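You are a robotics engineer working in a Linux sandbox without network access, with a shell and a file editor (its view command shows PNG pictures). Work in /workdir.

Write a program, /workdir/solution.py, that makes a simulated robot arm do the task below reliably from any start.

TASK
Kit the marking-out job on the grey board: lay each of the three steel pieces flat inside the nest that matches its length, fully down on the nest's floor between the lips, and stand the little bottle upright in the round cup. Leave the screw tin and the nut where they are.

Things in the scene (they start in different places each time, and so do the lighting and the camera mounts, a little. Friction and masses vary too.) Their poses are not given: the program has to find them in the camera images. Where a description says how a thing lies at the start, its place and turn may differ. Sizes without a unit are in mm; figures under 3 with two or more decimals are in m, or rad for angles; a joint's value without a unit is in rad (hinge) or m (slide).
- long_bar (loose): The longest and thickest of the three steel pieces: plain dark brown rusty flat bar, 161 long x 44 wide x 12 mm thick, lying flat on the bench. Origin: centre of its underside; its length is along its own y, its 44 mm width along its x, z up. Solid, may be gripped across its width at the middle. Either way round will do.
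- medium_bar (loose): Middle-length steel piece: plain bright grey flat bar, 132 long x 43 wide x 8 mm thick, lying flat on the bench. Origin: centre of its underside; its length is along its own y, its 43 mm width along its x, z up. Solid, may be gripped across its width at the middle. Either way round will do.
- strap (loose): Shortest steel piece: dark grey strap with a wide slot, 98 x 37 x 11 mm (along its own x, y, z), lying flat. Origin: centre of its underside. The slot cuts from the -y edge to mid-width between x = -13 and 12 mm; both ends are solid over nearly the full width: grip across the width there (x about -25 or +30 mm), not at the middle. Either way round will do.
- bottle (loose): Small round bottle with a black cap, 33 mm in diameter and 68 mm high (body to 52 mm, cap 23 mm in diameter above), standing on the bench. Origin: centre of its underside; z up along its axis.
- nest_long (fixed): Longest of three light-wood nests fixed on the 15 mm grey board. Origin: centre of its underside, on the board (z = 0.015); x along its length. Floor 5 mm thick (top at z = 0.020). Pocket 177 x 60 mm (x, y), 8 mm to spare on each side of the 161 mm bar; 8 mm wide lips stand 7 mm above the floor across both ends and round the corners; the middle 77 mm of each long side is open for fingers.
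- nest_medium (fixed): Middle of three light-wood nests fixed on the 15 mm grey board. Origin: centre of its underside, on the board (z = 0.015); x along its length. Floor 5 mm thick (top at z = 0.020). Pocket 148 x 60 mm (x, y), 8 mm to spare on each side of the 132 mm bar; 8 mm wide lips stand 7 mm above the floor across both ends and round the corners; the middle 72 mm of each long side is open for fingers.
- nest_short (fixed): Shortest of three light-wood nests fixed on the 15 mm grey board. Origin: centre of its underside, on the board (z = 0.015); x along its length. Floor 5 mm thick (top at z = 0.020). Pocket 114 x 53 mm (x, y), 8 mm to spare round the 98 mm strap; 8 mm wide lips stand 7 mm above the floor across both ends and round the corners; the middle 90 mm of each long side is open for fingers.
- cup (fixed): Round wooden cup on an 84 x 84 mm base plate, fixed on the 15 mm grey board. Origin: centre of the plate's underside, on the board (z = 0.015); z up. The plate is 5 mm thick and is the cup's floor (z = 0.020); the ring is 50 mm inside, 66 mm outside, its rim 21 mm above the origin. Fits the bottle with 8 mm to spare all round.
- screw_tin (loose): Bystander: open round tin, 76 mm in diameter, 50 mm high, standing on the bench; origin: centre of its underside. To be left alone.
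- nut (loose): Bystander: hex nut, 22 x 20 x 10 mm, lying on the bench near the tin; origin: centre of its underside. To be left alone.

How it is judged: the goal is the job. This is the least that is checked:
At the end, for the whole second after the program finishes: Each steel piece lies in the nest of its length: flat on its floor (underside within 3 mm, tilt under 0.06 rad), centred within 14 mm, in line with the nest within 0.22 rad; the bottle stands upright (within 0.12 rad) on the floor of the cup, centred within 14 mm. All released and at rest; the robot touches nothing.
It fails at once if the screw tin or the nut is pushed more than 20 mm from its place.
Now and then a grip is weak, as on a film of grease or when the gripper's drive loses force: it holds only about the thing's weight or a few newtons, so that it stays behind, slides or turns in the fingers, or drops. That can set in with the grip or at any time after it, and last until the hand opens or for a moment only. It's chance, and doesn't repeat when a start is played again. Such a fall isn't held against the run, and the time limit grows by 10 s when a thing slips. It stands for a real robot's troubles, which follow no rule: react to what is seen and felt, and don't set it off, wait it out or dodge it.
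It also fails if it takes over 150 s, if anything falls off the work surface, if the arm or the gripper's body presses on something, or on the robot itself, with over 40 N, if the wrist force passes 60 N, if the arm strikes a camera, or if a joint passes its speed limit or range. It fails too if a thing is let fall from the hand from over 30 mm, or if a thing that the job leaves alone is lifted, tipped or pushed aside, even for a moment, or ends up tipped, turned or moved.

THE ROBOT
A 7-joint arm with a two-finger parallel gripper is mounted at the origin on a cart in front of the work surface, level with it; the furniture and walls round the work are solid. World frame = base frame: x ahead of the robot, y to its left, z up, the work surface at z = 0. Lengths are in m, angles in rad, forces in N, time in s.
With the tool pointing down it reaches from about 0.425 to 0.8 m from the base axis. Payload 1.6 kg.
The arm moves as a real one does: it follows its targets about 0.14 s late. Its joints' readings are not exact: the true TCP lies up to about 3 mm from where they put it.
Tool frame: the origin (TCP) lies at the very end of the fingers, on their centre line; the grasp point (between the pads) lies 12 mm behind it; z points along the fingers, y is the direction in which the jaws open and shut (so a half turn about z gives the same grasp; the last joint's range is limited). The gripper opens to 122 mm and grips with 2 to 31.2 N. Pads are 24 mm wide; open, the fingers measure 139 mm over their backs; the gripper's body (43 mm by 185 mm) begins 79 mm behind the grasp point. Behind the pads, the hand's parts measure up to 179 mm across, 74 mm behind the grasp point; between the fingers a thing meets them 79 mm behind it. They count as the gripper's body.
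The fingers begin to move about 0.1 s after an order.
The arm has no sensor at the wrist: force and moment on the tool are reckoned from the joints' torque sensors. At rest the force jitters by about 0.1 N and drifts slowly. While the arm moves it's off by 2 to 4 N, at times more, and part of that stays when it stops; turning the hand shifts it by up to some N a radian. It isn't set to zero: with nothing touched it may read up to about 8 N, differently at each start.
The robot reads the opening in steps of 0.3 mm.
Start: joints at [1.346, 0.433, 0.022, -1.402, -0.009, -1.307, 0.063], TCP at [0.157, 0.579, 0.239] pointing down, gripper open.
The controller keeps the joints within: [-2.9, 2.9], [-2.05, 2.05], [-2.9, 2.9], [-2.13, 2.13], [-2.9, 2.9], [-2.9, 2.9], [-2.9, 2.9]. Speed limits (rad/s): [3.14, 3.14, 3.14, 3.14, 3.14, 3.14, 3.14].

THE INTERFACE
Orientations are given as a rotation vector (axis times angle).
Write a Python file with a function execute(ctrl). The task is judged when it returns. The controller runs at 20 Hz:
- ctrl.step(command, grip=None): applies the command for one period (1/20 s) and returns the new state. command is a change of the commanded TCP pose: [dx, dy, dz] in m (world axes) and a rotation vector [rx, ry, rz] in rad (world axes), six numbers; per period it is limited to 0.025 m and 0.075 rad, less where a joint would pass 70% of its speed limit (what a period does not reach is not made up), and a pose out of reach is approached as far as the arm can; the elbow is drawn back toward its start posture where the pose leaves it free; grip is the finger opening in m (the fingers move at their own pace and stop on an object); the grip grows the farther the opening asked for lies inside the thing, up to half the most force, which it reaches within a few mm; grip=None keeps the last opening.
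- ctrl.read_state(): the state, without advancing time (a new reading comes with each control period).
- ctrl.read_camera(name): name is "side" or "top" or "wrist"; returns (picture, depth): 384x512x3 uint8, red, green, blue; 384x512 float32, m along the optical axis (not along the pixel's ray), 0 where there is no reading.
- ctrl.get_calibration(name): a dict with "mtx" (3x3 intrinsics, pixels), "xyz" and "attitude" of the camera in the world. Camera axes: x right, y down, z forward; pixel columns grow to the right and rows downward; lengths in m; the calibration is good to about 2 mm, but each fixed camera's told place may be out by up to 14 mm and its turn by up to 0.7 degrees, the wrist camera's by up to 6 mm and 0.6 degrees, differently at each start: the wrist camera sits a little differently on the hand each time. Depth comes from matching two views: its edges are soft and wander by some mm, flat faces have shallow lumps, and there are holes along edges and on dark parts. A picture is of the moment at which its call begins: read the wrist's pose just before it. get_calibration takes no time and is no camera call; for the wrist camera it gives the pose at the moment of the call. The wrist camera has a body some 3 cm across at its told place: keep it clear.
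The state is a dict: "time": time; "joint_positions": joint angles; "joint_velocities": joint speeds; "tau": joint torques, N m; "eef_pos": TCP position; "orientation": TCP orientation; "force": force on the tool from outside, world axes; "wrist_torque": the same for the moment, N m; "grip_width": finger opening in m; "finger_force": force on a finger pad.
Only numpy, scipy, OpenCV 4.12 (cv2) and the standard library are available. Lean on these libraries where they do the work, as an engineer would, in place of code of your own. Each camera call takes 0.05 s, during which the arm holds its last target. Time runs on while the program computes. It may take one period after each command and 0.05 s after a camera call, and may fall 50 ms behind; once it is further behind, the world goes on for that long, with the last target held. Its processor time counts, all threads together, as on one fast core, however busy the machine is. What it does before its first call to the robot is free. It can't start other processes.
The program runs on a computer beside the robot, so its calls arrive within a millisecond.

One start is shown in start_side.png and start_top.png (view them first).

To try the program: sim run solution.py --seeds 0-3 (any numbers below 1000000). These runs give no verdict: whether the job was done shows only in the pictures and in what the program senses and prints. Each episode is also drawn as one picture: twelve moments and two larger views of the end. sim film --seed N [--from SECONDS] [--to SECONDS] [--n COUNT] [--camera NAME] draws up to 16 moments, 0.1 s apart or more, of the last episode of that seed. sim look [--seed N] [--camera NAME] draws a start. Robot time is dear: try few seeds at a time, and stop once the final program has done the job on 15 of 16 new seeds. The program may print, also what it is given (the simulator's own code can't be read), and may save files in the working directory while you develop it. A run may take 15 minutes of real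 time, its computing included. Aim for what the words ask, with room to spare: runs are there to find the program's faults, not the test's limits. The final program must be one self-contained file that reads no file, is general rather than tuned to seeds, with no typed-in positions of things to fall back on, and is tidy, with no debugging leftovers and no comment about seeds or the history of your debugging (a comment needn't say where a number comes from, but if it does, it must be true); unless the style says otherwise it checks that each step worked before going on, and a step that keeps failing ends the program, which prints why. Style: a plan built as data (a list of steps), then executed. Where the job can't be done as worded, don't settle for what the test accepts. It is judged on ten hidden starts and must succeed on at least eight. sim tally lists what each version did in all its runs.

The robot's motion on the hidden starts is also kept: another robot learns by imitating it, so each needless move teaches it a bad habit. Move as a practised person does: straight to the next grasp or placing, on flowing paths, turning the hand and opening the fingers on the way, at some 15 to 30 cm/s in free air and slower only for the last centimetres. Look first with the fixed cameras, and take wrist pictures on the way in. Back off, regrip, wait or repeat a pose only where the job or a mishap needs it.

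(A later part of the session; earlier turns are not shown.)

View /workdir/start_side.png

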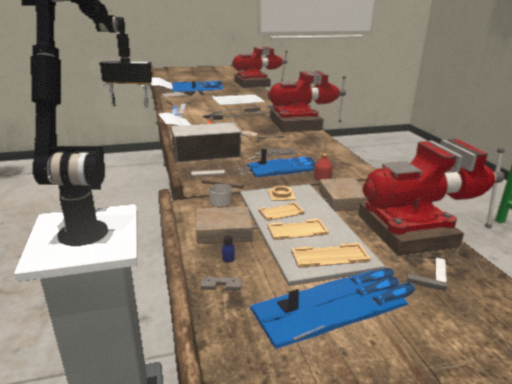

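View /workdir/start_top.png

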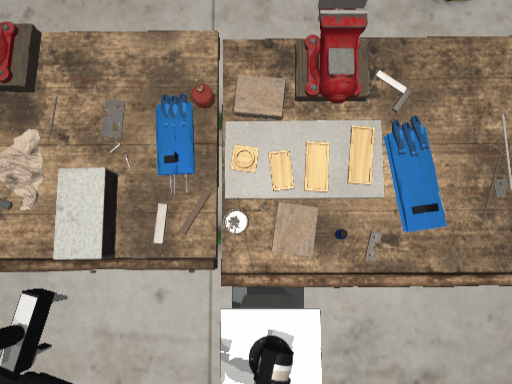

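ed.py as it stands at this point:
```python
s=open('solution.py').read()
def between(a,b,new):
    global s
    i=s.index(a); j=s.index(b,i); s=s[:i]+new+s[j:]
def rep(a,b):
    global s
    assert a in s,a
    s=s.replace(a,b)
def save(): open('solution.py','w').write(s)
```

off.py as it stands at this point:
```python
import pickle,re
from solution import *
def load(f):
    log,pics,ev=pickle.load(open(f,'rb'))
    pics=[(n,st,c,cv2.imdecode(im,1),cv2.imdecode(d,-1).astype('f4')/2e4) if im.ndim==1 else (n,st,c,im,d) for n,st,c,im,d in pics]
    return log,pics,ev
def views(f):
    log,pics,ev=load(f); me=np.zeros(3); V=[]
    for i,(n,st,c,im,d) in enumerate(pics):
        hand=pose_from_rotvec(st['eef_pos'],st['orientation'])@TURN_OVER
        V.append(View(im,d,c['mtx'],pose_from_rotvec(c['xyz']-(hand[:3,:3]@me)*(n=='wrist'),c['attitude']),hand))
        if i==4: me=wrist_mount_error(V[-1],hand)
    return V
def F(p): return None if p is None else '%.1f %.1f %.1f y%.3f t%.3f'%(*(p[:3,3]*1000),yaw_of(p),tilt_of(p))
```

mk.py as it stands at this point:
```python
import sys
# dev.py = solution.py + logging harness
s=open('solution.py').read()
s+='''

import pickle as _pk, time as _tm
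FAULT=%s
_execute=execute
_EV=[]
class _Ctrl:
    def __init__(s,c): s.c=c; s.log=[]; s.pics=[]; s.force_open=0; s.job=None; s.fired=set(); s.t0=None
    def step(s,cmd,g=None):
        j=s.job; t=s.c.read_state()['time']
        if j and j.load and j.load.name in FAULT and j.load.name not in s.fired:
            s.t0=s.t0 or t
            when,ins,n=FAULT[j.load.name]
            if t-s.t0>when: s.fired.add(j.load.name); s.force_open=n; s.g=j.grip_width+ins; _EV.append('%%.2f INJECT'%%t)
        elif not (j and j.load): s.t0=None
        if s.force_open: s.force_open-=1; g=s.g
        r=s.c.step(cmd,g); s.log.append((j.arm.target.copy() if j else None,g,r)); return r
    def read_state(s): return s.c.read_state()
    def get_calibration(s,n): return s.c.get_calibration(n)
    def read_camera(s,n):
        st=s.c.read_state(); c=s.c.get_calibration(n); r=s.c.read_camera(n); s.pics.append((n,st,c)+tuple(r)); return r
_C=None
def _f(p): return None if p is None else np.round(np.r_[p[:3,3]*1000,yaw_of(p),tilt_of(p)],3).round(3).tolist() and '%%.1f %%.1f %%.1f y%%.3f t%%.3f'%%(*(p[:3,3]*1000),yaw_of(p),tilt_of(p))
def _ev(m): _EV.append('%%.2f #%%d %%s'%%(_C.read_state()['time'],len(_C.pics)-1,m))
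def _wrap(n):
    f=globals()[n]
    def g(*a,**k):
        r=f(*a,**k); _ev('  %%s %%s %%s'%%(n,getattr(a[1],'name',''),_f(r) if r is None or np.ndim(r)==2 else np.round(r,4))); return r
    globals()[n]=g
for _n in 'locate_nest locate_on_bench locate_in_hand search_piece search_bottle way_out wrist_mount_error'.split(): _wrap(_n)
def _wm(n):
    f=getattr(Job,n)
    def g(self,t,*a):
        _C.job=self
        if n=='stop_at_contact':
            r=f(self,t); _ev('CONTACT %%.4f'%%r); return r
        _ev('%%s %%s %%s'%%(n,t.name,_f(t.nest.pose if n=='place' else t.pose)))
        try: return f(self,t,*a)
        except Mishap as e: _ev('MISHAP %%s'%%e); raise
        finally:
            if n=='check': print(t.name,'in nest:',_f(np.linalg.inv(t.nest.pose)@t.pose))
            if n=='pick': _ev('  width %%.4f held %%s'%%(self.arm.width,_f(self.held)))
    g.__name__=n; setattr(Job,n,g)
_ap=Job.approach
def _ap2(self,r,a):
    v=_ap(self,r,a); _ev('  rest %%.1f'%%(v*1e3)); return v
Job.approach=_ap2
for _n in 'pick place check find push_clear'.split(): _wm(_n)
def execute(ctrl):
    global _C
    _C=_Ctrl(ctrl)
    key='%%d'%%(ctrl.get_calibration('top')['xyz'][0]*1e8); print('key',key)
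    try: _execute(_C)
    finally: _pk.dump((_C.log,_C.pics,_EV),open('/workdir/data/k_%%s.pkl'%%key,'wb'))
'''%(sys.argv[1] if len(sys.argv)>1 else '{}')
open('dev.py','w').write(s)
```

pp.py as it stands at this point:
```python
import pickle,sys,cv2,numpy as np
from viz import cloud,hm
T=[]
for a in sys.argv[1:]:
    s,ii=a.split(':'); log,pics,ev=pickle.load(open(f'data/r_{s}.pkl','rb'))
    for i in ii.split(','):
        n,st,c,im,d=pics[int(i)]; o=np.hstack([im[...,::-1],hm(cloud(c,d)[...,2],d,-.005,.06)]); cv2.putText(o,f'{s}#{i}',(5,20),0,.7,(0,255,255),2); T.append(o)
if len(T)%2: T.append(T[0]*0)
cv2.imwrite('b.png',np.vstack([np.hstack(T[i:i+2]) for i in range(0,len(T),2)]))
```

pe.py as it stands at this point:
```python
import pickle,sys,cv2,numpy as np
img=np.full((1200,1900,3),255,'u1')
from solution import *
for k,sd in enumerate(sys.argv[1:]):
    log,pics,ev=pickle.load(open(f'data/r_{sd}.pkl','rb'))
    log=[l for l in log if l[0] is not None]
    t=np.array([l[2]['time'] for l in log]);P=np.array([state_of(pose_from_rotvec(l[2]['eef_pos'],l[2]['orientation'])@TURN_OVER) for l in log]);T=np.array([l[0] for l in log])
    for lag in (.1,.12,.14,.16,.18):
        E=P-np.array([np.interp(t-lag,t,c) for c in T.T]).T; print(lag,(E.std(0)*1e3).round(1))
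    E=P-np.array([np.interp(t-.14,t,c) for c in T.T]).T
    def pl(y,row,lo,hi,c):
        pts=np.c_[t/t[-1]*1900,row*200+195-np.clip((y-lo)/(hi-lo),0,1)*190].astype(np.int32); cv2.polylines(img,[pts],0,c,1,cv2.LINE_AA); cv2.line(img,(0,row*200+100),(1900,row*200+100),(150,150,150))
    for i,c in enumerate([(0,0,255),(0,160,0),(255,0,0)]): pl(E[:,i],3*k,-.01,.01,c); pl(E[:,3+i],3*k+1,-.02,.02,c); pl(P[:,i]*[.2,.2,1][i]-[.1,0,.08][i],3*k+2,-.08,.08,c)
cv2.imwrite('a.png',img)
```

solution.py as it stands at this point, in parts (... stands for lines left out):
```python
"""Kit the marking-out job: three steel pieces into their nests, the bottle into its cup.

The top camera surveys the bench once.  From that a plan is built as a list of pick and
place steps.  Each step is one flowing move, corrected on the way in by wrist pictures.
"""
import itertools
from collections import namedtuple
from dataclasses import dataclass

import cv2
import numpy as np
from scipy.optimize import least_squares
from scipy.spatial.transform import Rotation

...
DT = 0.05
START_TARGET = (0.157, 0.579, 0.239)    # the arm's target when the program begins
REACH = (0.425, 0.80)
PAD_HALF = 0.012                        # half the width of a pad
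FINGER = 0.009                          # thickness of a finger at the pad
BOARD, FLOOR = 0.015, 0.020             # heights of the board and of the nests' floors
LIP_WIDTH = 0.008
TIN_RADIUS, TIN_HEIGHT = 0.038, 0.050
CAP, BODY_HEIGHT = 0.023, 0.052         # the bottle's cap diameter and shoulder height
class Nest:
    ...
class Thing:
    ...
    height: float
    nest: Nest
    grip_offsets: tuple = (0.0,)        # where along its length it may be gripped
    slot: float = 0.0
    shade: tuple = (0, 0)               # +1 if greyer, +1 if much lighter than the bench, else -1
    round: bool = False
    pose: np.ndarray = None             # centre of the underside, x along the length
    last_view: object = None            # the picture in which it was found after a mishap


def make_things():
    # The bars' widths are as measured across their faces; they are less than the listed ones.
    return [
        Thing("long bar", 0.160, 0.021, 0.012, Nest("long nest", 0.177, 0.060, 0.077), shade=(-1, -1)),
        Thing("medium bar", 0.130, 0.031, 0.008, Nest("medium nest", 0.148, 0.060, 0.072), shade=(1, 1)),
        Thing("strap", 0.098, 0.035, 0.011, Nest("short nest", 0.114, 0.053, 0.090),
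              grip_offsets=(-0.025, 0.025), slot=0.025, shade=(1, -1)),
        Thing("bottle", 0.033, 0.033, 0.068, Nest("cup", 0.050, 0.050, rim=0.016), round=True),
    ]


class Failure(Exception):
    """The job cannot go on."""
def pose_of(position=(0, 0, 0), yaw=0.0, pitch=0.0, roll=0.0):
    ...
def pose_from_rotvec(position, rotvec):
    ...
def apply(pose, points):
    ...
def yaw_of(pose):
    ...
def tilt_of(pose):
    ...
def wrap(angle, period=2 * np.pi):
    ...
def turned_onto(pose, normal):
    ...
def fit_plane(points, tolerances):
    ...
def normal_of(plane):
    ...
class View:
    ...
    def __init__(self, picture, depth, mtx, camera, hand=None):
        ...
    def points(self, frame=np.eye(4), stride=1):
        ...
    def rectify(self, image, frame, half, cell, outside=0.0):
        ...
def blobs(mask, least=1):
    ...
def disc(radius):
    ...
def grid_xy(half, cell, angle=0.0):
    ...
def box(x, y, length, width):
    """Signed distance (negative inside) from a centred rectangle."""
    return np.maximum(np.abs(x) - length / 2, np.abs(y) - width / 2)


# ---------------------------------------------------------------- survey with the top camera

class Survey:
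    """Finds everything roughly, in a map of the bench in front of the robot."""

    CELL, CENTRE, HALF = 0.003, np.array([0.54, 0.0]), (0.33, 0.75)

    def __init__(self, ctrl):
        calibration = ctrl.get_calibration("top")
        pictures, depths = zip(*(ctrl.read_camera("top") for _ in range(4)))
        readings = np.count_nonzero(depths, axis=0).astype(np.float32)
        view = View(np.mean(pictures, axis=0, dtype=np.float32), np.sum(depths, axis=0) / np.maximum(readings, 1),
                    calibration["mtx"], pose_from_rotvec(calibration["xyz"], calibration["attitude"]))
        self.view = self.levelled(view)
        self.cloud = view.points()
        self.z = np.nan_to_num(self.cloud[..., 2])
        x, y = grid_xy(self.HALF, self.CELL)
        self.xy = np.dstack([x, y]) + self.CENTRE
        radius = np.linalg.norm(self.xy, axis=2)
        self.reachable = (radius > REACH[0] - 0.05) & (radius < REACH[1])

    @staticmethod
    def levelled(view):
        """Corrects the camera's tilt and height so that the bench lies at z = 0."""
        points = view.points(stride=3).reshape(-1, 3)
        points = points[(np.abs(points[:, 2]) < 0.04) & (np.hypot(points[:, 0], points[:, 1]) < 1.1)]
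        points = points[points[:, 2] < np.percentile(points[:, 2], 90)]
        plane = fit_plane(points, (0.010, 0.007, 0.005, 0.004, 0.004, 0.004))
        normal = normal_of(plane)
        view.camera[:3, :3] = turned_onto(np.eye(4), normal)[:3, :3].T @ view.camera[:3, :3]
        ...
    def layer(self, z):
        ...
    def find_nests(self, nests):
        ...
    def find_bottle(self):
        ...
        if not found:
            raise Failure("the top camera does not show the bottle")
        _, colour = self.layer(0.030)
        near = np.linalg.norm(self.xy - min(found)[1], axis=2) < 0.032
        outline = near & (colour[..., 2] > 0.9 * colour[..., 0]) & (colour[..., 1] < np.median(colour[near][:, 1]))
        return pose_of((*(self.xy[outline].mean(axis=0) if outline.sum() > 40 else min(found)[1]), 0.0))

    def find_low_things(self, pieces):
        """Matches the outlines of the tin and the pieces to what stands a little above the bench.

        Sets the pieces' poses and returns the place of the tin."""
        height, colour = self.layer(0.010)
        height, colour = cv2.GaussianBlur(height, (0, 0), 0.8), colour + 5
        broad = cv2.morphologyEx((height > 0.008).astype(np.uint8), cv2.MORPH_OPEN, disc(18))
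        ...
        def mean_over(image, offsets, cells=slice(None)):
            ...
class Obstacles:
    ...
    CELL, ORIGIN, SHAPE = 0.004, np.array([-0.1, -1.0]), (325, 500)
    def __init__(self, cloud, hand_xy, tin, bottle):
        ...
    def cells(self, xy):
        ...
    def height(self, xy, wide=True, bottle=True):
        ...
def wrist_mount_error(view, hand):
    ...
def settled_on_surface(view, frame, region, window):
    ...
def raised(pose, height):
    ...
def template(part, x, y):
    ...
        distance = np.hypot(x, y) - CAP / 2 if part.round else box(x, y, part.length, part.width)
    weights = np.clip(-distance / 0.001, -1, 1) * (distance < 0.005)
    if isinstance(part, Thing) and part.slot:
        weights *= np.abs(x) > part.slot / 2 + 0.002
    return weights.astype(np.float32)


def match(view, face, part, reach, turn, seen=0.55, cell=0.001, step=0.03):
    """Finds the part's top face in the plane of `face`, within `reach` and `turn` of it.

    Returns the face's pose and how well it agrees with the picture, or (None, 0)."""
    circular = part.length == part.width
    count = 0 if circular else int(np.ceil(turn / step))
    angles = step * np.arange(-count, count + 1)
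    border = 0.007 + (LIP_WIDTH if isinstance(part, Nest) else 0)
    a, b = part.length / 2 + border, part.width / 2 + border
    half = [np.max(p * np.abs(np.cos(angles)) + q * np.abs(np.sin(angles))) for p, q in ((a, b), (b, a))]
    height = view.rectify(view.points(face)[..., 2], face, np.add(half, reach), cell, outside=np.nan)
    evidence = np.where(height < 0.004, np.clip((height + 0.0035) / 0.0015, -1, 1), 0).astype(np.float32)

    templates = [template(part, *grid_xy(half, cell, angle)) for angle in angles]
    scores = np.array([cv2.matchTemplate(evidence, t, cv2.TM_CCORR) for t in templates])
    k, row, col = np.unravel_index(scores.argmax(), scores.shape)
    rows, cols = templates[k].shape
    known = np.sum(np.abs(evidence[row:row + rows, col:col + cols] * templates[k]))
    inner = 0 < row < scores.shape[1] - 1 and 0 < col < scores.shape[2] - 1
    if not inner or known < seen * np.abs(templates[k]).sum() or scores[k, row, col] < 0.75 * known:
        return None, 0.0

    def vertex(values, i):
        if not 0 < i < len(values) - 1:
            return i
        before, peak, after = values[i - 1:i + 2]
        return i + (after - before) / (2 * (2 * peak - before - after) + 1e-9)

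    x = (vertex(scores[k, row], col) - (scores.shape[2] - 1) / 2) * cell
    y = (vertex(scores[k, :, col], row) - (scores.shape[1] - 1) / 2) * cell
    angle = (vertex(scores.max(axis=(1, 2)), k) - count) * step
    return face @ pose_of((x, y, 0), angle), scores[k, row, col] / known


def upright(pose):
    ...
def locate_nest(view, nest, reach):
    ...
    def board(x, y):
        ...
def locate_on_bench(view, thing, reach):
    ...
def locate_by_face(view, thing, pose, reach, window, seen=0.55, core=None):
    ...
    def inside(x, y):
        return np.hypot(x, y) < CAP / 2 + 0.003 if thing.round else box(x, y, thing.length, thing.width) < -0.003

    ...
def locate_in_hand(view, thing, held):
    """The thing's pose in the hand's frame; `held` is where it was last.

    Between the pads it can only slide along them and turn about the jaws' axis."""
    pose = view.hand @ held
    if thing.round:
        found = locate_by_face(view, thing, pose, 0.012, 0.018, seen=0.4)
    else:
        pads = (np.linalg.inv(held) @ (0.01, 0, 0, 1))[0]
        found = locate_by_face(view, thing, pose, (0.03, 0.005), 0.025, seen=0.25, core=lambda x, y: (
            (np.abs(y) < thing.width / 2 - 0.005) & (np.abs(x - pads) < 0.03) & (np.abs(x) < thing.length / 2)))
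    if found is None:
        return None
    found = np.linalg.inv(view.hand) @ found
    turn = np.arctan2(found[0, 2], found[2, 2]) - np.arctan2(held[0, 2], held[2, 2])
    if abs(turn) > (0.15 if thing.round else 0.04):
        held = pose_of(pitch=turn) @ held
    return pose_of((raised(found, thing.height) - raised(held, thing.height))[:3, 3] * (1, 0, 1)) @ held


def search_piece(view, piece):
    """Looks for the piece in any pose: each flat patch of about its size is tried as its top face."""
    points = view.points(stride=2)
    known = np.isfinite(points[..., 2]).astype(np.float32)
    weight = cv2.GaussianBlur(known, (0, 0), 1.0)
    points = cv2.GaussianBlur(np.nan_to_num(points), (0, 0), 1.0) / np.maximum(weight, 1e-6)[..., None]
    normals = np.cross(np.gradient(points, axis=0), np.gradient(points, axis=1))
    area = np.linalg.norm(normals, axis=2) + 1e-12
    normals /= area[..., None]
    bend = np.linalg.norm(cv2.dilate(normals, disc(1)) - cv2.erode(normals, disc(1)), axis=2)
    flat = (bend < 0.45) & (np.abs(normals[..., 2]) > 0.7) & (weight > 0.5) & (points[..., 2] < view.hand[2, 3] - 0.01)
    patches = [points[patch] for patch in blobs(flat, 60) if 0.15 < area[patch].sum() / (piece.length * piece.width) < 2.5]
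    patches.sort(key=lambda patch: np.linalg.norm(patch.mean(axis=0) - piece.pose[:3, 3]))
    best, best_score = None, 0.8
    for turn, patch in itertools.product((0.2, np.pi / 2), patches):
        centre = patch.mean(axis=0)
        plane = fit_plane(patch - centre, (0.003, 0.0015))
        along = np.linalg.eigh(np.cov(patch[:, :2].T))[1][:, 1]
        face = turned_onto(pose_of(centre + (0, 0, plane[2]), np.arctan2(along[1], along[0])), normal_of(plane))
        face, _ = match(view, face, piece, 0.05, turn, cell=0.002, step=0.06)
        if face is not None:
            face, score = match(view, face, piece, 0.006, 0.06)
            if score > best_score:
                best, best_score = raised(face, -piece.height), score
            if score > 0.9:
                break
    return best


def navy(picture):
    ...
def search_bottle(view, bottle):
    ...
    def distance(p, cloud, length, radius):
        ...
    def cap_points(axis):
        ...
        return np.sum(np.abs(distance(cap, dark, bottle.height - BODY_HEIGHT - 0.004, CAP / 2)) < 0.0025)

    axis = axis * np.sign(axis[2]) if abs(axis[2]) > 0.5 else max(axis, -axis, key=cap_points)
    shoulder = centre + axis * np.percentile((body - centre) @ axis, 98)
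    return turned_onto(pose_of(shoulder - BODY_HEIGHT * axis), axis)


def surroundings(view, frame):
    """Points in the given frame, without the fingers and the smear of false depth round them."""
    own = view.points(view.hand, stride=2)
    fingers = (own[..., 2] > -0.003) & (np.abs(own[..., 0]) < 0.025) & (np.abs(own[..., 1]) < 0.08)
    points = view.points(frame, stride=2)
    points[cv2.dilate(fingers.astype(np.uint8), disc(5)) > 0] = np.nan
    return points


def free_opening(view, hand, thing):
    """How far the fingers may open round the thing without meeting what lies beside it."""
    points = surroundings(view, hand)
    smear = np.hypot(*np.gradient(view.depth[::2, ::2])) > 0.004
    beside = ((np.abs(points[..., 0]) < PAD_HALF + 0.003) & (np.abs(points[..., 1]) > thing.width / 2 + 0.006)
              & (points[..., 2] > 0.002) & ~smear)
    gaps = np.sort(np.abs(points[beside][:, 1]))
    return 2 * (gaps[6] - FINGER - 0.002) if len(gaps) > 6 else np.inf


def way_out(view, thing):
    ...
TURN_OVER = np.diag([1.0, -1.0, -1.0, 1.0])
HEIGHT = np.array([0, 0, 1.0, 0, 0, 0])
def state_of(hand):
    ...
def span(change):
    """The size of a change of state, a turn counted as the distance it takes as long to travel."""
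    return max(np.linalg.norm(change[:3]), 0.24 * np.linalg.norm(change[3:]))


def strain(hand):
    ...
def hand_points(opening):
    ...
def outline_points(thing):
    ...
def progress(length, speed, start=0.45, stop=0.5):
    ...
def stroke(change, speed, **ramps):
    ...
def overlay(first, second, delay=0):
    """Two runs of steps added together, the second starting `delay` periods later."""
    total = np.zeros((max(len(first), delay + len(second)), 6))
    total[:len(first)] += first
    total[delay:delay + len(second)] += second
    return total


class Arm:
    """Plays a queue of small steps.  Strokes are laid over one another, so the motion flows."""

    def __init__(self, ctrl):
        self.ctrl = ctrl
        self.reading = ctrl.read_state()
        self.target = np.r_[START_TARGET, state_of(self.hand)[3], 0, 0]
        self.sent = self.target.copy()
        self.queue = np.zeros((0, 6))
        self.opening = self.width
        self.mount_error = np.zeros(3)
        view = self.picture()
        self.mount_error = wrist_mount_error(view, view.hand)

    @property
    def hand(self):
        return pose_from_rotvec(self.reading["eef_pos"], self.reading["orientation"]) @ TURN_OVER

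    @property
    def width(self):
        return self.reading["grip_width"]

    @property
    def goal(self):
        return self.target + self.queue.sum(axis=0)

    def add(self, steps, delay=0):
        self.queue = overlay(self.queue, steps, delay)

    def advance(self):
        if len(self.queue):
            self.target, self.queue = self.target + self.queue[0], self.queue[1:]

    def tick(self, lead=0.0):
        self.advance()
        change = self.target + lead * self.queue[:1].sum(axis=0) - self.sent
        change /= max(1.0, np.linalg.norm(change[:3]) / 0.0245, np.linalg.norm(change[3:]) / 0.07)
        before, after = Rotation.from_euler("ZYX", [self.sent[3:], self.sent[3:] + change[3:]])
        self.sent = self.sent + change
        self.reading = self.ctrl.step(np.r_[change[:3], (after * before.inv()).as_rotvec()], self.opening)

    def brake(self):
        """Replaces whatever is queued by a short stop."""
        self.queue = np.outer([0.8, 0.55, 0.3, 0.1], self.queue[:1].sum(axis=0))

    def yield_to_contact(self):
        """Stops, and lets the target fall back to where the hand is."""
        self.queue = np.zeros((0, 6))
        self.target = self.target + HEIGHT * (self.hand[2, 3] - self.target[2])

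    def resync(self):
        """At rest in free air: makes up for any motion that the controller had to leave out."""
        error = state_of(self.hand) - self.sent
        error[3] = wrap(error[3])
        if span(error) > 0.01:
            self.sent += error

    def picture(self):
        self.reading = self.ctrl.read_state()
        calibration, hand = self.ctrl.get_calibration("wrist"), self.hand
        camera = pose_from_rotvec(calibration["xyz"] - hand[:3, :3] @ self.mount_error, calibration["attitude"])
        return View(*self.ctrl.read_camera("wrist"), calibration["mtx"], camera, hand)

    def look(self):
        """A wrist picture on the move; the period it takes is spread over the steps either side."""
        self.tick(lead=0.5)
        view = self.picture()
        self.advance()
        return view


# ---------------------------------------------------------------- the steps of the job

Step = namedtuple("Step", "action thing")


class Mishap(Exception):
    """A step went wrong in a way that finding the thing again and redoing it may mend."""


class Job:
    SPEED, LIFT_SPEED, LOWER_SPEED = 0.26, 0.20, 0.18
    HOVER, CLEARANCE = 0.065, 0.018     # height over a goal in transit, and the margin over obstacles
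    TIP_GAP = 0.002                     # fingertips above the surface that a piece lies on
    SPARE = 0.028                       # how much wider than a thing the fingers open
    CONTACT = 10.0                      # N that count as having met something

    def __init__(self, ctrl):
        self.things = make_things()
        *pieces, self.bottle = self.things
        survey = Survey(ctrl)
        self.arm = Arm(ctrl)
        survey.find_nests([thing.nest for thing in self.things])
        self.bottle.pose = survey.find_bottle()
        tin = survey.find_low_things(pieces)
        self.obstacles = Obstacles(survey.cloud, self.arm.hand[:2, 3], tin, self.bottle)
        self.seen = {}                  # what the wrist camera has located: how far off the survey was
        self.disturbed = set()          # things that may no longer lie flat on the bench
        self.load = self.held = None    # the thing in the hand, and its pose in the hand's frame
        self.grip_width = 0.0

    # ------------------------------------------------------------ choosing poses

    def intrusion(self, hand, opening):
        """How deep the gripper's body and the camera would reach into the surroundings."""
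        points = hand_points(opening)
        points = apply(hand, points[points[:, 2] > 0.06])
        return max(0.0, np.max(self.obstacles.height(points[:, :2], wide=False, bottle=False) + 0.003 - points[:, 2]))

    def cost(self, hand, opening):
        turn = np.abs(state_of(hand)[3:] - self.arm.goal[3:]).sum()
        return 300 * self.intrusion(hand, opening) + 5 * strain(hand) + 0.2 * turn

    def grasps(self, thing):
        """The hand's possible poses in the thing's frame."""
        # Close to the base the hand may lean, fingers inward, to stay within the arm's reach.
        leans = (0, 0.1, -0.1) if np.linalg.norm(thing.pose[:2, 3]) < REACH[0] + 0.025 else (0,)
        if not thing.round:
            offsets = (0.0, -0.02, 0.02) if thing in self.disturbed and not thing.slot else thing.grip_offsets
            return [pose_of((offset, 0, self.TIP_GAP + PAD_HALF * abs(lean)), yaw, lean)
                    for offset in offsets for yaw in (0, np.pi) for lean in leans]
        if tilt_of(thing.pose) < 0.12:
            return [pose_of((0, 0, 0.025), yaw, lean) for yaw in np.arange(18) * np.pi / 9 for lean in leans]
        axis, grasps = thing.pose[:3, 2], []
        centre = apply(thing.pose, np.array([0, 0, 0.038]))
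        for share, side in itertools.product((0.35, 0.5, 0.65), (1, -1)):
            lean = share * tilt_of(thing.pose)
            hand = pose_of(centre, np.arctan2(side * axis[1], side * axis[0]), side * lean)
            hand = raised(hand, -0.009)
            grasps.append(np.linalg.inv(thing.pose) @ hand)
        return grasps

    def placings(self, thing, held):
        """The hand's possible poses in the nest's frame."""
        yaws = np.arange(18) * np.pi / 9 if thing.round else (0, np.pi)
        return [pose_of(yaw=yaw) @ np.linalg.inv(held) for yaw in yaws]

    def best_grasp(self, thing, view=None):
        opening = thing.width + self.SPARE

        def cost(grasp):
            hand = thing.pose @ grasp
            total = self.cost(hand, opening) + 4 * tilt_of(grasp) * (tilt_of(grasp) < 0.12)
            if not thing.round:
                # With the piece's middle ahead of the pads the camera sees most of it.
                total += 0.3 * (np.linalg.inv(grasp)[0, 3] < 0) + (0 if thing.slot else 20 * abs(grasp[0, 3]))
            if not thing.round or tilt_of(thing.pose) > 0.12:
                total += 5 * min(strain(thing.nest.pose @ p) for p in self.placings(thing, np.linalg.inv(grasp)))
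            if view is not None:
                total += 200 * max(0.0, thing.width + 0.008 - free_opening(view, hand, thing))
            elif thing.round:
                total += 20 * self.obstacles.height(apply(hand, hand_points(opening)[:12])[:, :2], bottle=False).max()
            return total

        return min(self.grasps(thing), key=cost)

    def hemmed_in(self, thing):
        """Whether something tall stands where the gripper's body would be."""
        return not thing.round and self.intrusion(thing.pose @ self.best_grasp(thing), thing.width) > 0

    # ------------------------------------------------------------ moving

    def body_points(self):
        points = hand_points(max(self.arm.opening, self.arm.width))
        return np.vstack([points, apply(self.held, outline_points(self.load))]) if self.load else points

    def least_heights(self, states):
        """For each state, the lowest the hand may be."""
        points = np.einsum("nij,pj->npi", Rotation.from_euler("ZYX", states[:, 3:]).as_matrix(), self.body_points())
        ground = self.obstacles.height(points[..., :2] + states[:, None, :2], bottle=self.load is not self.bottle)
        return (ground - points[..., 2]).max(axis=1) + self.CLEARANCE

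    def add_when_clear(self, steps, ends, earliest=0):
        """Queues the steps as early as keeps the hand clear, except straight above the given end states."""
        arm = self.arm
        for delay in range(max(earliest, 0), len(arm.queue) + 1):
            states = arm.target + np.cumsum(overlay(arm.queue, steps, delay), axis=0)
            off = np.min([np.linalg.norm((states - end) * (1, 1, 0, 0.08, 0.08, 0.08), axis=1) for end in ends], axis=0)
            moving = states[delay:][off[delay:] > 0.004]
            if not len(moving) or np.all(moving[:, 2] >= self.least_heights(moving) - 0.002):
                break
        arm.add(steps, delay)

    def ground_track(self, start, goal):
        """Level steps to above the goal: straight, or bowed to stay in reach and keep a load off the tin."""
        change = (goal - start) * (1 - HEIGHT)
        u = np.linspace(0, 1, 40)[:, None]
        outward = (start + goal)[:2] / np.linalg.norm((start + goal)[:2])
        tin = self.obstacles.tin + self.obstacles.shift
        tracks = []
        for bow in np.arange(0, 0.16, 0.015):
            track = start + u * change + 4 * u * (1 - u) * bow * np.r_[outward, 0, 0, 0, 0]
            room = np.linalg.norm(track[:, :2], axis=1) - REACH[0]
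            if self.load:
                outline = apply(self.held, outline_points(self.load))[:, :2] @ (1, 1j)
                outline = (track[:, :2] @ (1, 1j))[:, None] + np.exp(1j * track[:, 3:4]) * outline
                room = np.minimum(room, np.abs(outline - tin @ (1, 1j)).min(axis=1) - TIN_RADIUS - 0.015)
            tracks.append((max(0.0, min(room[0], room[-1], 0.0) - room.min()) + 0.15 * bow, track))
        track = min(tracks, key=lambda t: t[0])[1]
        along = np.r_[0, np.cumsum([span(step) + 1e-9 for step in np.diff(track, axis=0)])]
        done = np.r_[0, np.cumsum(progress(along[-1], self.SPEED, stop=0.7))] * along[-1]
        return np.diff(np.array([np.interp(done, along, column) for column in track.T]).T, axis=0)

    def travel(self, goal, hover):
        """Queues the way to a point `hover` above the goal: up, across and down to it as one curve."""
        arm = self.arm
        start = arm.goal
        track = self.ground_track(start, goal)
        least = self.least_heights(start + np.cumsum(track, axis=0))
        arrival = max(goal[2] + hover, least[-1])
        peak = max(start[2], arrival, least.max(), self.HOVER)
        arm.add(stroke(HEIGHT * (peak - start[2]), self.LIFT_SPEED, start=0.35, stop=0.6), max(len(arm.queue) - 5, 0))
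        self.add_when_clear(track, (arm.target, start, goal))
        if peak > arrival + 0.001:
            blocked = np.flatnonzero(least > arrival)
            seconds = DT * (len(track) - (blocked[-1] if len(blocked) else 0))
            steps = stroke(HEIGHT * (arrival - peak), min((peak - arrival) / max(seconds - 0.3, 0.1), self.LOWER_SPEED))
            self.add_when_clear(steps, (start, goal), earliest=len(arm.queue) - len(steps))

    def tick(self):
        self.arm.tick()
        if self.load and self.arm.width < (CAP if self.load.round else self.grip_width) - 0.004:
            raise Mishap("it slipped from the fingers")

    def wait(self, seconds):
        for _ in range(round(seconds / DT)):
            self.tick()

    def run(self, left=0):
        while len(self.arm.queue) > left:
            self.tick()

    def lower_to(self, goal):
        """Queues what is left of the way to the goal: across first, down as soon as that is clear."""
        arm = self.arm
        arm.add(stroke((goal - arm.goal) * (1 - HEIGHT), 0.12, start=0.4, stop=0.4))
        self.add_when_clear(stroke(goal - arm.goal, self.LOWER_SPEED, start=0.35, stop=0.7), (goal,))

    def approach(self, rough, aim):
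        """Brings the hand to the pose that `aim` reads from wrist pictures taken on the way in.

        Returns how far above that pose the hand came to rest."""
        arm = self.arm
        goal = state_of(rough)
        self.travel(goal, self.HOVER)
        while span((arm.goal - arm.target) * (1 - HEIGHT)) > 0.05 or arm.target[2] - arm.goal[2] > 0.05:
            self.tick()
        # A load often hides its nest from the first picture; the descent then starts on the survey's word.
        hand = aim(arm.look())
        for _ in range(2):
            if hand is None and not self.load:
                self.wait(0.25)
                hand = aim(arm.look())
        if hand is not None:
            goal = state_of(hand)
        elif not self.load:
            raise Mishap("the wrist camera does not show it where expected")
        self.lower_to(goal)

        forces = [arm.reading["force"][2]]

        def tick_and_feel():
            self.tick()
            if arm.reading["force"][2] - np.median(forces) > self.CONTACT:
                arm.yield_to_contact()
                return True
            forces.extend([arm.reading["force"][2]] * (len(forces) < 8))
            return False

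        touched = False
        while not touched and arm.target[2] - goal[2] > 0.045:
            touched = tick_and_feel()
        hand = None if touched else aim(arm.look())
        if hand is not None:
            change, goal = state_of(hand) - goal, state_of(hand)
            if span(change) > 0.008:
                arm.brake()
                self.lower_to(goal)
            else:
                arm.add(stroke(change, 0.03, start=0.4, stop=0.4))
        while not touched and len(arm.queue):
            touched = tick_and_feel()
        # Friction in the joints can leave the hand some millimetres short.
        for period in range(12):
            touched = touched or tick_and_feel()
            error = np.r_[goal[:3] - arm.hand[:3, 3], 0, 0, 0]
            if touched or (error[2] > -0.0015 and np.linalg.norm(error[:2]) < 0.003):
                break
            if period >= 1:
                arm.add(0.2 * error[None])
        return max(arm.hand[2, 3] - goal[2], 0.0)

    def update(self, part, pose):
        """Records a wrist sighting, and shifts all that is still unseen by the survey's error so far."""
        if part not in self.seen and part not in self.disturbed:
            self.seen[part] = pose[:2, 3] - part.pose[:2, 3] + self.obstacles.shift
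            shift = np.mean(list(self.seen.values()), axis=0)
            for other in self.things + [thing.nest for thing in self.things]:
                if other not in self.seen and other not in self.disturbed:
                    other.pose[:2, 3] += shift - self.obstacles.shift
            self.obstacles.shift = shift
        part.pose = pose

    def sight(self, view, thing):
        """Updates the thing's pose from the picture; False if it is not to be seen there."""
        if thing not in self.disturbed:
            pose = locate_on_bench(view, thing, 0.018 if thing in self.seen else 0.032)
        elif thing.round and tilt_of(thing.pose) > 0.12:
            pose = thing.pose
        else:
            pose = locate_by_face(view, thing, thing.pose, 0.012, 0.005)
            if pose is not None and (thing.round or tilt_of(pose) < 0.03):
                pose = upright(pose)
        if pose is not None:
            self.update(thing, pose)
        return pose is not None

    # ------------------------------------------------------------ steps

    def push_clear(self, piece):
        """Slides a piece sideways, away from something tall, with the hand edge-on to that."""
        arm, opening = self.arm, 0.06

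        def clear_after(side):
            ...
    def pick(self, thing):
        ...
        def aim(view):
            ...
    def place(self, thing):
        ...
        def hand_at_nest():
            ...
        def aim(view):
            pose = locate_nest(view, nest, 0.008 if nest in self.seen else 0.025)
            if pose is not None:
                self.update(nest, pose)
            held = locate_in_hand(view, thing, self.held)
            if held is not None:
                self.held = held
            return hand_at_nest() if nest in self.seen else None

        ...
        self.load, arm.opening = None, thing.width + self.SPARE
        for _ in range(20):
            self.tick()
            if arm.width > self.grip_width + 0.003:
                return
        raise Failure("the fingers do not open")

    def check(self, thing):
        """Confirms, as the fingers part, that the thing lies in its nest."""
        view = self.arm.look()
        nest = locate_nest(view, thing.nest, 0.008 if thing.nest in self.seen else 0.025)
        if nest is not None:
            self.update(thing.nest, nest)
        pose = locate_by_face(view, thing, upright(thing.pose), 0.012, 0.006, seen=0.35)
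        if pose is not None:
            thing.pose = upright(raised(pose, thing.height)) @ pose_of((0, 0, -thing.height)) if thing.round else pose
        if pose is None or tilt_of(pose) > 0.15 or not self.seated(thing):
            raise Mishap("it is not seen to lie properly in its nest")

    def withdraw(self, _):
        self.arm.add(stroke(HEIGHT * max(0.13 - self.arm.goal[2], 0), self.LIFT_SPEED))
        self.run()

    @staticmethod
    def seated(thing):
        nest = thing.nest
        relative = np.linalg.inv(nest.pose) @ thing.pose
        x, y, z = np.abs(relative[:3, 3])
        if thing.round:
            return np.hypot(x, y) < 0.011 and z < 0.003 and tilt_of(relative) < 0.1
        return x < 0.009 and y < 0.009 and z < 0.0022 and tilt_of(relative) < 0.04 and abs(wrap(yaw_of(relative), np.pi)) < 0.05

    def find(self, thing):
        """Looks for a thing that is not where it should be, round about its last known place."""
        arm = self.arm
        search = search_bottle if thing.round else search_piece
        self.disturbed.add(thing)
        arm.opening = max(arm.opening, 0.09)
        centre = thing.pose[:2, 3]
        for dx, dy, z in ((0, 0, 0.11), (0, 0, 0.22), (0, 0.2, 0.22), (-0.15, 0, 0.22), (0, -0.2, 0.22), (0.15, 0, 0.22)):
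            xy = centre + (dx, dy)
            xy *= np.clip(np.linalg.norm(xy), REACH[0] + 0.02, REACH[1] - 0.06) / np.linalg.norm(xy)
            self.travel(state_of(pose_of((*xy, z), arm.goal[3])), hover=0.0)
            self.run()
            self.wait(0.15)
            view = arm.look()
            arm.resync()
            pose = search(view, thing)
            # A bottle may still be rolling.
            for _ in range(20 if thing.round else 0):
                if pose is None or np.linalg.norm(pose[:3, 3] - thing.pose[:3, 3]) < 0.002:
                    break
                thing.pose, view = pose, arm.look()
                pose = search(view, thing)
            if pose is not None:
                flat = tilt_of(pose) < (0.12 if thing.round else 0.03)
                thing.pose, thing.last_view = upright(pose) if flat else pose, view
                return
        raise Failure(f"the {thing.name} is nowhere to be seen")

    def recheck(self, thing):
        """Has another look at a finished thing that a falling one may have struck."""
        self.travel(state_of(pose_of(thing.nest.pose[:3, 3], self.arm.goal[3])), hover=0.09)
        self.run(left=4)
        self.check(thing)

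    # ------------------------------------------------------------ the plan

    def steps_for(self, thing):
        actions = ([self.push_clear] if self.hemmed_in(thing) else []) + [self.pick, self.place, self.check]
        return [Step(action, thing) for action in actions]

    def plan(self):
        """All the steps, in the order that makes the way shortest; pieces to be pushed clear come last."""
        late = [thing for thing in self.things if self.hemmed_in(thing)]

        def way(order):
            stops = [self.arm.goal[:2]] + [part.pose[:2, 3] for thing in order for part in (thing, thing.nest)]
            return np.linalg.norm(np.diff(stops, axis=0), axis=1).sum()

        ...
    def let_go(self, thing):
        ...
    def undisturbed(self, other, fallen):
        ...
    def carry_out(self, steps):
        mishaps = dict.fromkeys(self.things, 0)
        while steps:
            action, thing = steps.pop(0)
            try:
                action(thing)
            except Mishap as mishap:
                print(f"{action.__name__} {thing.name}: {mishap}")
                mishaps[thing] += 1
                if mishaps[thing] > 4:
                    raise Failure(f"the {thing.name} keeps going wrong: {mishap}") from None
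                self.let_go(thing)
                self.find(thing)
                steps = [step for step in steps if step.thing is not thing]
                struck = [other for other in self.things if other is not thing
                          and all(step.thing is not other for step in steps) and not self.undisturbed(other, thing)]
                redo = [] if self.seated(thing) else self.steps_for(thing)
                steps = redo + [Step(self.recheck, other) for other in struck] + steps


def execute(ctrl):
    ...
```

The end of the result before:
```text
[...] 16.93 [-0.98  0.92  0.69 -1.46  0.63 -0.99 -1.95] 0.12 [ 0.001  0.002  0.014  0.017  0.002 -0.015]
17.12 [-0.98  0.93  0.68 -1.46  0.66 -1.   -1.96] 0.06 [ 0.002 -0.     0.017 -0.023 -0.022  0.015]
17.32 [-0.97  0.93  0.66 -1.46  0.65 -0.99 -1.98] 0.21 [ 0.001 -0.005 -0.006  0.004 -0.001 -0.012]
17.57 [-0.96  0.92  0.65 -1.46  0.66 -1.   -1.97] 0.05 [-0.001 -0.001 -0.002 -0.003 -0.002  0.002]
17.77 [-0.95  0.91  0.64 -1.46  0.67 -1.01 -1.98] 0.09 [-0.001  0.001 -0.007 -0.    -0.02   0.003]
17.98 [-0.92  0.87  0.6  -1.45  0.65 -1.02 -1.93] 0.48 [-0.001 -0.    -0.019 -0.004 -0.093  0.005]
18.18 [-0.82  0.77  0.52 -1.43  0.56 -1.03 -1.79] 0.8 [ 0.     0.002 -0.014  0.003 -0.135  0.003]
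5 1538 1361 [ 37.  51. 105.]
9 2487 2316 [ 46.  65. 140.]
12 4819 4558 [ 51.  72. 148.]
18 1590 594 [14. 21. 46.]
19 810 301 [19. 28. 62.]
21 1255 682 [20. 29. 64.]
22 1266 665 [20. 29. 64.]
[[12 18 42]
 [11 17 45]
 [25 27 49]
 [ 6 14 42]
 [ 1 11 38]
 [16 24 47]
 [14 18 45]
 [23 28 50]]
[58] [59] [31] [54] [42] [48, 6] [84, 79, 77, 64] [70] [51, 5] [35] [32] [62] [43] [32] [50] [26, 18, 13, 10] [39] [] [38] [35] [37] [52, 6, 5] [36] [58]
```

```bash
cd /workdir; python3 - <<'E'
from ed import *
rep('''    last_view: object = None            # the picture in which it was found after a mishap
''','''    last_view: object = None            # the picture in which it was found after a mishap

    @property
    def on_edge(self):
        return not self.round and self.height > self.width

    def turn_over(self):
        """Lying flat becomes standing on a long edge, and the other way round."""
        self.width, self.height = self.height, self.width
''')
rep("box(x, y, thing.length, thing.width) < -0.003\n","box(x, y, thing.length - 0.006, 0.7 * thing.width) < 0\n")
rep("(np.abs(y) < thing.width / 2 - 0.005)","(np.abs(y) < 0.33 * thing.width)")
between("def search_piece","def surroundings",'''def flat_patches(view):
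    """The flat, roughly upward faces in the picture, other than blue ones, as (area, points)."""
    points = view.points(stride=2)
    weight = cv2.GaussianBlur(np.isfinite(points[..., 2]).astype(np.float32), (0, 0), 1.0)
    points = cv2.GaussianBlur(np.nan_to_num(points), (0, 0), 1.0) / np.maximum(weight, 1e-6)[..., None]
    normals = np.cross(np.gradient(points, axis=0), np.gradient(points, axis=1))
    area = np.linalg.norm(normals, axis=2) + 1e-12
    normals /= area[..., None]
    bend = np.linalg.norm(cv2.dilate(normals, disc(1)) - cv2.erode(normals, disc(1)), axis=2)
    flat = (bend < 0.45) & (np.abs(normals[..., 2]) > 0.6) & (weight > 0.5) & (points[..., 2] < view.hand[2, 3] - 0.01)
    colour = view.picture[::2, ::2]
    return [(area[patch].sum(), points[patch]) for patch in blobs(flat & (colour[..., 2] < 1.4 * colour[..., 0]), 30)]


def search_piece(view, piece):
    """Looks for the piece in any pose: each flat patch of about its size is tried as its top face.

    If it is found on another side than before, the piece's record is turned over."""
    patches = sorted(flat_patches(view), key=lambda p: np.linalg.norm(p[1].mean(axis=0) - piece.pose[:3, 3]))
    turned = replace(piece)
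    turned.turn_over()
    best, best_score = (None, piece), 0.8
    for turn, (area, patch), shape in itertools.product((0.2, np.pi / 2), patches[:8], (piece, turned)):
        if not 0.12 < area / (shape.length * shape.width) < (1.3 if shape.on_edge else 2.5) or (shape.on_edge and turn > 1):
            continue
        centre = patch.mean(axis=0)
        plane = fit_plane(patch - centre, (0.003, 0.0015))
        along = np.linalg.eigh(np.cov(patch[:, :2].T))[1][:, 1]
        face = turned_onto(pose_of(centre + (0, 0, plane[2]), np.arctan2(along[1], along[0])), normal_of(plane))
        face, _ = match(view, face, shape, 0.055, turn, cell=0.002, step=0.06, agree=0.55)
        if face is not None:
            face = settled_on_surface(view, face, lambda x, y: box(x, y, shape.length, 0.7 * shape.width) < 0, 0.005)
        if face is not None:
            face, score = match(view, face, shape, 0.006, 0.06, seen=0.65)
            if score > best_score:
                best, best_score = (raised(face, -shape.height), shape), score
            if score > 0.9:
                break
    if best[1] is turned:
        piece.turn_over()
    return best[0]


def navy(picture):
    red, green, blue = cv2.split(cv2.GaussianBlur(picture.astype(np.float32), (0, 0), 0.8))
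    return (blue > 1.4 * green) & (blue > 1.3 * red + 4) & (green < 1.7 * red + 4)


def smeared(depth, limit):
    """Where the depth changes so fast from pixel to pixel that it is not to be trusted."""
    return ~(np.hypot(*np.gradient(depth)) < limit)


def search_bottle(view, bottle):
    """Looks for the bottle in any pose, among the dark blue patches of about its size."""
    points, blue = view.points(), navy(view.picture)
    good = ~smeared(view.depth, 0.003)
    black = points[good & ~blue & (view.picture.max(axis=2) < 75)]
    for patch in sorted(blobs(blue, 300), key=np.sum, reverse=True)[:5]:
        body = points[patch & good].astype(float)
        if len(body) < 100:
            continue
        middle = np.median(body, axis=0)
        if np.percentile(np.linalg.norm(body - middle, axis=1), 90) > 0.04:
            continue
        near = black[np.linalg.norm(black - middle, axis=1) < 0.06]
        top = near[near[:, 2] > np.percentile(body[:, 2], 95) + 0.008]
        if len(top) > 40:
            pose = locate_by_face(view, bottle, pose_of(np.median(top, axis=0) - (0, 0, bottle.height)), 0.012, 0.005)
            if pose is not None and tilt_of(pose) < 0.2:
                return stood_up(pose, bottle)
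        pose = fit_fallen_bottle(body[::len(body) // 300 + 1], near, view.camera[:3, 3], bottle)
        if pose is not None:
            return pose
    return None


def stood_up(pose, bottle):
    """The upright pose with the same cap; a cap is too small to show a slight tilt truly."""
    return raised(upright(raised(pose, bottle.height)), -bottle.height)


def fit_fallen_bottle(body, black, eye, bottle):
    """Fits a cylinder to the points on the body; the black points tell at which end the cap is."""
    def distance(p, cloud, length, radius):
        axis = p[3:] / np.linalg.norm(p[3:])
        along = (cloud - p[:3]) @ axis
        out = np.linalg.norm(cloud - p[:3] - along[:, None] * axis, axis=1)
        return np.maximum(out - radius, np.abs(along) - length / 2)

    radius, middle = bottle.width / 2, np.median(body, axis=0)
    middle += 0.6 * radius * (middle - eye) / np.linalg.norm(middle - eye)
    fit = min((least_squares(distance, np.r_[middle, np.cos(a), np.sin(a), 0], args=(body, BODY_HEIGHT, radius),
                             loss="soft_l1", f_scale=0.001, x_scale=[0.01] * 3 + [0.5] * 3, max_nfev=20)
               for a in np.arange(3) * np.pi / 3), key=lambda f: f.cost)
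    centre, axis = fit.x[:3], fit.x[3:] / np.linalg.norm(fit.x[3:])

    def cap_points(direction):
        cap = np.r_[centre + direction * bottle.height / 2, direction]
        return np.sum(np.abs(distance(cap, black, bottle.height - BODY_HEIGHT, CAP / 2)) < 0.003)

    axis = max(axis, -axis, key=cap_points)
    if np.median(np.abs(fit.fun)) > 0.002 or cap_points(axis) < 30 or axis[2] < -0.5:
        return None
    shoulder = centre + axis * np.percentile((body - centre) @ axis, 98)
    return turned_onto(pose_of(shoulder - BODY_HEIGHT * axis), axis)


''')
rep("import dataclass","import dataclass, replace")
rep("seen=0.55, cell=0.001, step=0.03)","seen=0.55, agree=0.75, cell=0.001, step=0.03)")
rep("< 0.75 * known","< agree * known")
rep("    Returns the face's pose and how well","    `seen` is the share of the outline that must be in view, `agree` the least agreement with it.\n    Returns the face's pose and how well")
rep("    smear = np.hypot(*np.gradient(view.depth[::2, ::2])) > 0.004\n","")
rep("& ~smear)","& ~smeared(view.depth[::2, ::2], 0.004))")
rep("0.24 * np.linalg.norm(change[3:]))","np.linalg.norm(change[3:] * (0.24, 0.4, 0.4)))")
rep('''            return [pose_of((offset, 0, self.TIP_GAP + PAD_HALF * abs(lean)), yaw, lean)
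                    for offset in offsets for yaw in (0, np.pi) for lean in leans]
''','''            heights = (self.TIP_GAP, thing.height - 0.004) if thing in self.disturbed else (self.TIP_GAP,)
            if thing.on_edge:
                heights = (thing.height - 0.008,)
            return [pose_of((offset, 0, height + PAD_HALF * abs(lean)), yaw, lean)
                    for offset in offsets for height in heights for yaw in (0, np.pi) for lean in leans]
''')
rep('''        yaws = np.arange(18) * np.pi / 9 if thing.round else (0, np.pi)
        return [pose_of(yaw=yaw) @ np.linalg.inv(held) for yaw in yaws]
''','''        yaws = np.arange(18) * np.pi / 9 if thing.round else (0, np.pi)
        # A piece on edge is stood to one side, from where it can fall flat into the middle.
        aside = min((thing.height + thing.width) / 2, (thing.nest.width - thing.width) / 2 - 0.004) if thing.on_edge else 0
        return [pose_of(yaw=yaw) @ pose_of((0, aside, 0)) @ np.linalg.inv(held) for yaw in yaws]
''')
rep("(0 if thing.slot else 20 * abs(grasp[0, 3]))","(0 if thing.slot else 20 * abs(grasp[0, 3])) + 100 * grasp[2, 3]")
rep('''            pose = locate_by_face(view, thing, thing.pose, 0.012, 0.005)
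            if pose is not None and (thing.round or tilt_of(pose) < 0.03):
                pose = upright(pose)
''','''            # Where this fails, the search that found it a moment ago still holds.
            pose = locate_by_face(view, thing, thing.pose, 0.012, 0.005)
            pose = thing.pose if pose is None else self.as_gripped(thing, pose)
''')
rep('''    def sight(self''','''    @staticmethod
    def as_gripped(thing, pose):
        """The pose without slight tilts, and without the sideways tilt of a piece, which the pads undo."""
        if thing.round:
            return stood_up(pose, thing) if tilt_of(pose) < 0.2 else pose
        pitch = -np.arcsin(pose[2, 0])
        middle = raised(pose, thing.height / 2)[:3, 3]
        return raised(pose_of(middle, yaw_of(pose), pitch if abs(pitch) > 0.025 else 0.0), -thing.height / 2)

    def sight(self''')
rep("tilt_of(thing.pose) > 0.12","tilt_of(thing.pose) > 0.2"); rep("tilt_of(thing.pose) < 0.12","tilt_of(thing.pose) < 0.2")
rep("thing.pose = upright(raised(pose, thing.height)) @ pose_of((0, 0, -thing.height)) if thing.round else pose","thing.pose = stood_up(pose, thing) if thing.round else pose")
rep("tilt_of(pose) > 0.15 or not","tilt_of(pose) > 0.2 or not")
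rep('''    def check(self''','''    def tip_over(self, piece):
        """With one pad, topples a piece that stands on edge at the side of its nest."""
        arm, nest = self.arm, piece.nest
        toward = nest.pose[:3, 1] * np.sign(nest.pose[:3, 1] @ (nest.pose - piece.pose)[:3, 3])
        arm.opening = piece.width + 0.03
        arm.add(stroke(HEIGHT * 0.001, 0.05))
        arm.add(stroke(np.r_[toward * (0.015 + piece.width + 0.008), 0, 0, 0] + HEIGHT * 0.006, 0.05), delay=2)
        self.run()
        arm.opening = 0.07
        self.wait(0.3)
        piece.turn_over()
        piece.pose[:3, 3] += toward * (piece.width + piece.height) / 2

    def check(self''')
between("    def find(self","    def recheck",'''    def viewpoints(self, thing):
        """Places from which to look for a lost thing, nearest first."""
        centre = thing.pose[:2, 3]
        yield centre, 0.18 if thing.round else 0.11
        if thing.round:
            spot = self.survey.new_blue_spot(self.arm.ctrl.read_camera("top")[0])
            if spot is not None:
                yield spot + self.obstacles.shift, 0.16
        for offset in ((0, 0), (0, 0.2), (-0.15, 0), (0, -0.2), (0.15, 0), (0, 0.35), (0, -0.35)):
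            yield centre + offset, 0.2

    def find(self, thing):
        """Looks for a thing that is not where it should be; returns whether it lies in its nest."""
        arm = self.arm
        search = search_bottle if thing.round else search_piece
        self.disturbed.add(thing)
        arm.opening = 0.1
        for xy, z in self.viewpoints(thing):
            xy = xy * np.clip(np.linalg.norm(xy), REACH[0] + 0.02, REACH[1] - 0.06) / np.linalg.norm(xy)
            self.travel(state_of(pose_of((*xy, z), arm.goal[3])), hover=0.0)
            self.run()
            self.wait(0.15)
            view = arm.look()
            arm.resync()
            pose = search(view, thing)
            # A bottle may still be rolling.
            for _ in range(15 if thing.round else 0):
                if pose is None or np.linalg.norm(pose[:3, 3] - thing.pose[:3, 3]) < 0.002:
                    break
                self.wait(0.1)
                thing.pose, view = pose, arm.look()
                pose = search(view, thing)
            if pose is not None:
                self.sight_nest(view, thing.nest)
                thing.pose, thing.last_view = self.as_gripped(thing, pose), view
                return self.seated(thing, pose)
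        raise Failure(f"the {thing.name} is nowhere to be seen")

    def view_nest(self, thing):
        """Locates a nest beforehand, for a hold in which the wrist camera will not see it."""
        self.travel(state_of(pose_of(thing.nest.pose[:3, 3])), hover=0.08)
        self.run(left=6)
        self.sight_nest(self.arm.look(), thing.nest)

''')
between("    @staticmethod\n    def seated","        x, y, z =",'''    @staticmethod
    def seated(thing, pose):
        relative = np.linalg.inv(thing.nest.pose) @ pose
''')
rep("        return x < 0.009 and y < 0.009 and z < 0.0022 and tilt_of(relative) < 0.04 and abs(wrap(yaw_of(relative), np.pi)) < 0.05",
"""        return (not thing.on_edge and x < 0.009 and y < 0.009 and z < 0.0022 and tilt_of(relative) < 0.04
                and abs(wrap(yaw_of(relative), np.pi)) < 0.05)""")
rep("not self.seated(thing):","not self.seated(thing, thing.pose):")
rep('''            pose = locate_nest(view, nest, 0.008 if nest in self.seen else 0.025)
            if pose is not None:
                self.update(nest, pose)
''','''            self.sight_nest(view, nest)
''')
rep('''        nest = locate_nest(view, thing.nest, 0.008 if thing.nest in self.seen else 0.025)
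        if nest is not None:
            self.update(thing.nest, nest)
''','''        self.sight_nest(view, thing.nest)
''')
rep('''    # ------------------------------------------------------------ steps''','''    def sight_nest(self, view, nest):
        pose = locate_nest(view, nest, 0.008 if nest in self.seen else 0.025)
        if pose is not None:
            self.update(nest, pose)

    # ------------------------------------------------------------ steps''')
rep("        survey = Survey(ctrl)\n","        self.survey = survey = Survey(ctrl)\n")
rep('''    def find_low_things''','''    def new_blue_spot(self, picture):
        """Where a later picture shows dark blue that the survey's did not, or None."""
        before = cv2.dilate(navy(self.view.picture).astype(np.uint8), disc(2)) > 0
        spots = blobs(navy(picture) & ~before & (self.z > -0.02) & (self.z < 0.06), 12)
        return np.nanmedian(self.cloud[max(spots, key=np.sum)][:, :2], axis=0) if spots else None

    def find_low_things''')
between("    def steps_for","    def plan(",'''    def steps_for(self, thing):
        fallen = thing.round and tilt_of(thing.pose) > 0.2
        actions = [(self.view_nest, fallen and thing.nest not in self.seen), (self.push_clear, self.hemmed_in(thing)),
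                   (self.pick, True), (self.place, True), (self.tip_over, thing.on_edge), (self.check, True)]
        return [Step(action, thing) for action, needed in actions if needed]

''')
rep("                self.find(thing)\n","                redo = [] if self.find(thing) else self.steps_for(thing)\n")
rep("                redo = [] if self.seated(thing) else self.steps_for(thing)\n","")
save()
m=open('mk.py').read()
m=m.replace("_pk.dump((_C.log,_C.pics,_EV)","_pk.dump((_C.log,[(n,st,c,cv2.imencode('.png',im)[1].ravel(),cv2.imencode('.png',np.clip(d*2e4,0,65535).astype('u2'))[1].ravel()) for n,st,c,im,d in _C.pics[:95]],_EV)").replace("find push_clear","find push_clear tip_over recheck view_nest")
m=m.replace("    finally: _pk","    finally: _pk")
open('mk.py','w').write(m)
p=open('pp.py').read().replace("pickle.load(open(f'data/r_{s}.pkl','rb'))","load(f'data/r_{s}.pkl')").replace("T=[]","from off import load\nT=[]");open('pp.py','w').write(p)
E
python3 - <<'E'
from off import *
import time,glob
V=views('data/old0.pkl'); b=make_things()[3]
for i in (5,7,8,9,10,11,12,18,19,20,21,22,23,24):
    t=time.time(); p=search_bottle(V[i],b); print(i,F(p),round(time.time()-t,2))
for sd in (3,9,15,16):
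  V=views(f'data/r_{sd}.pkl')
  for i in range(5,len(V)):
    out=[];t=time.time()
    for th in make_things():
        th.pose=V[i].hand; p=(search_bottle if th.round else search_piece)(V[i],th)
        if p is not None: out.append((th.name+'*'*th.on_edge,F(p)))
    print(sd,i,round(time.time()-t,1),out)
E
```

```text
5 None 0.08
7 None 0.02
8 None 0.02
Traceback (most recent call last):
  File "<stdin>", line 5, in <module>
  File "/workdir/solution.py", line 566, in search_bottle
    pose = fit_fallen_bottle(body[::len(body) // 300 + 1], near, view.camera[:3, 3], bottle)
  File "/workdir/solution.py", line 587, in fit_fallen_bottle
    fit = min((least_squares(distance, np.r_[middle, np.cos(a), np.sin(a), 0], args=(body, BODY_HEIGHT, radius),
  File "/workdir/solution.py", line 587, in <genexpr>
    fit = min((least_squares(distance, np.r_[middle, np.cos(a), np.sin(a), 0], args=(body, BODY_HEIGHT, radius),
               ~~~~~~~~~~~~~^^^^^^^^^^^^^^^^^^^^^^^^^^^^^^^^^^^^^^^^^^^^^^^^^^^^^^^^^^^^^^^^^^^^^^^^^^^^^^^^^^^^
ValueError: Initial guess is outside of provided bounds
```

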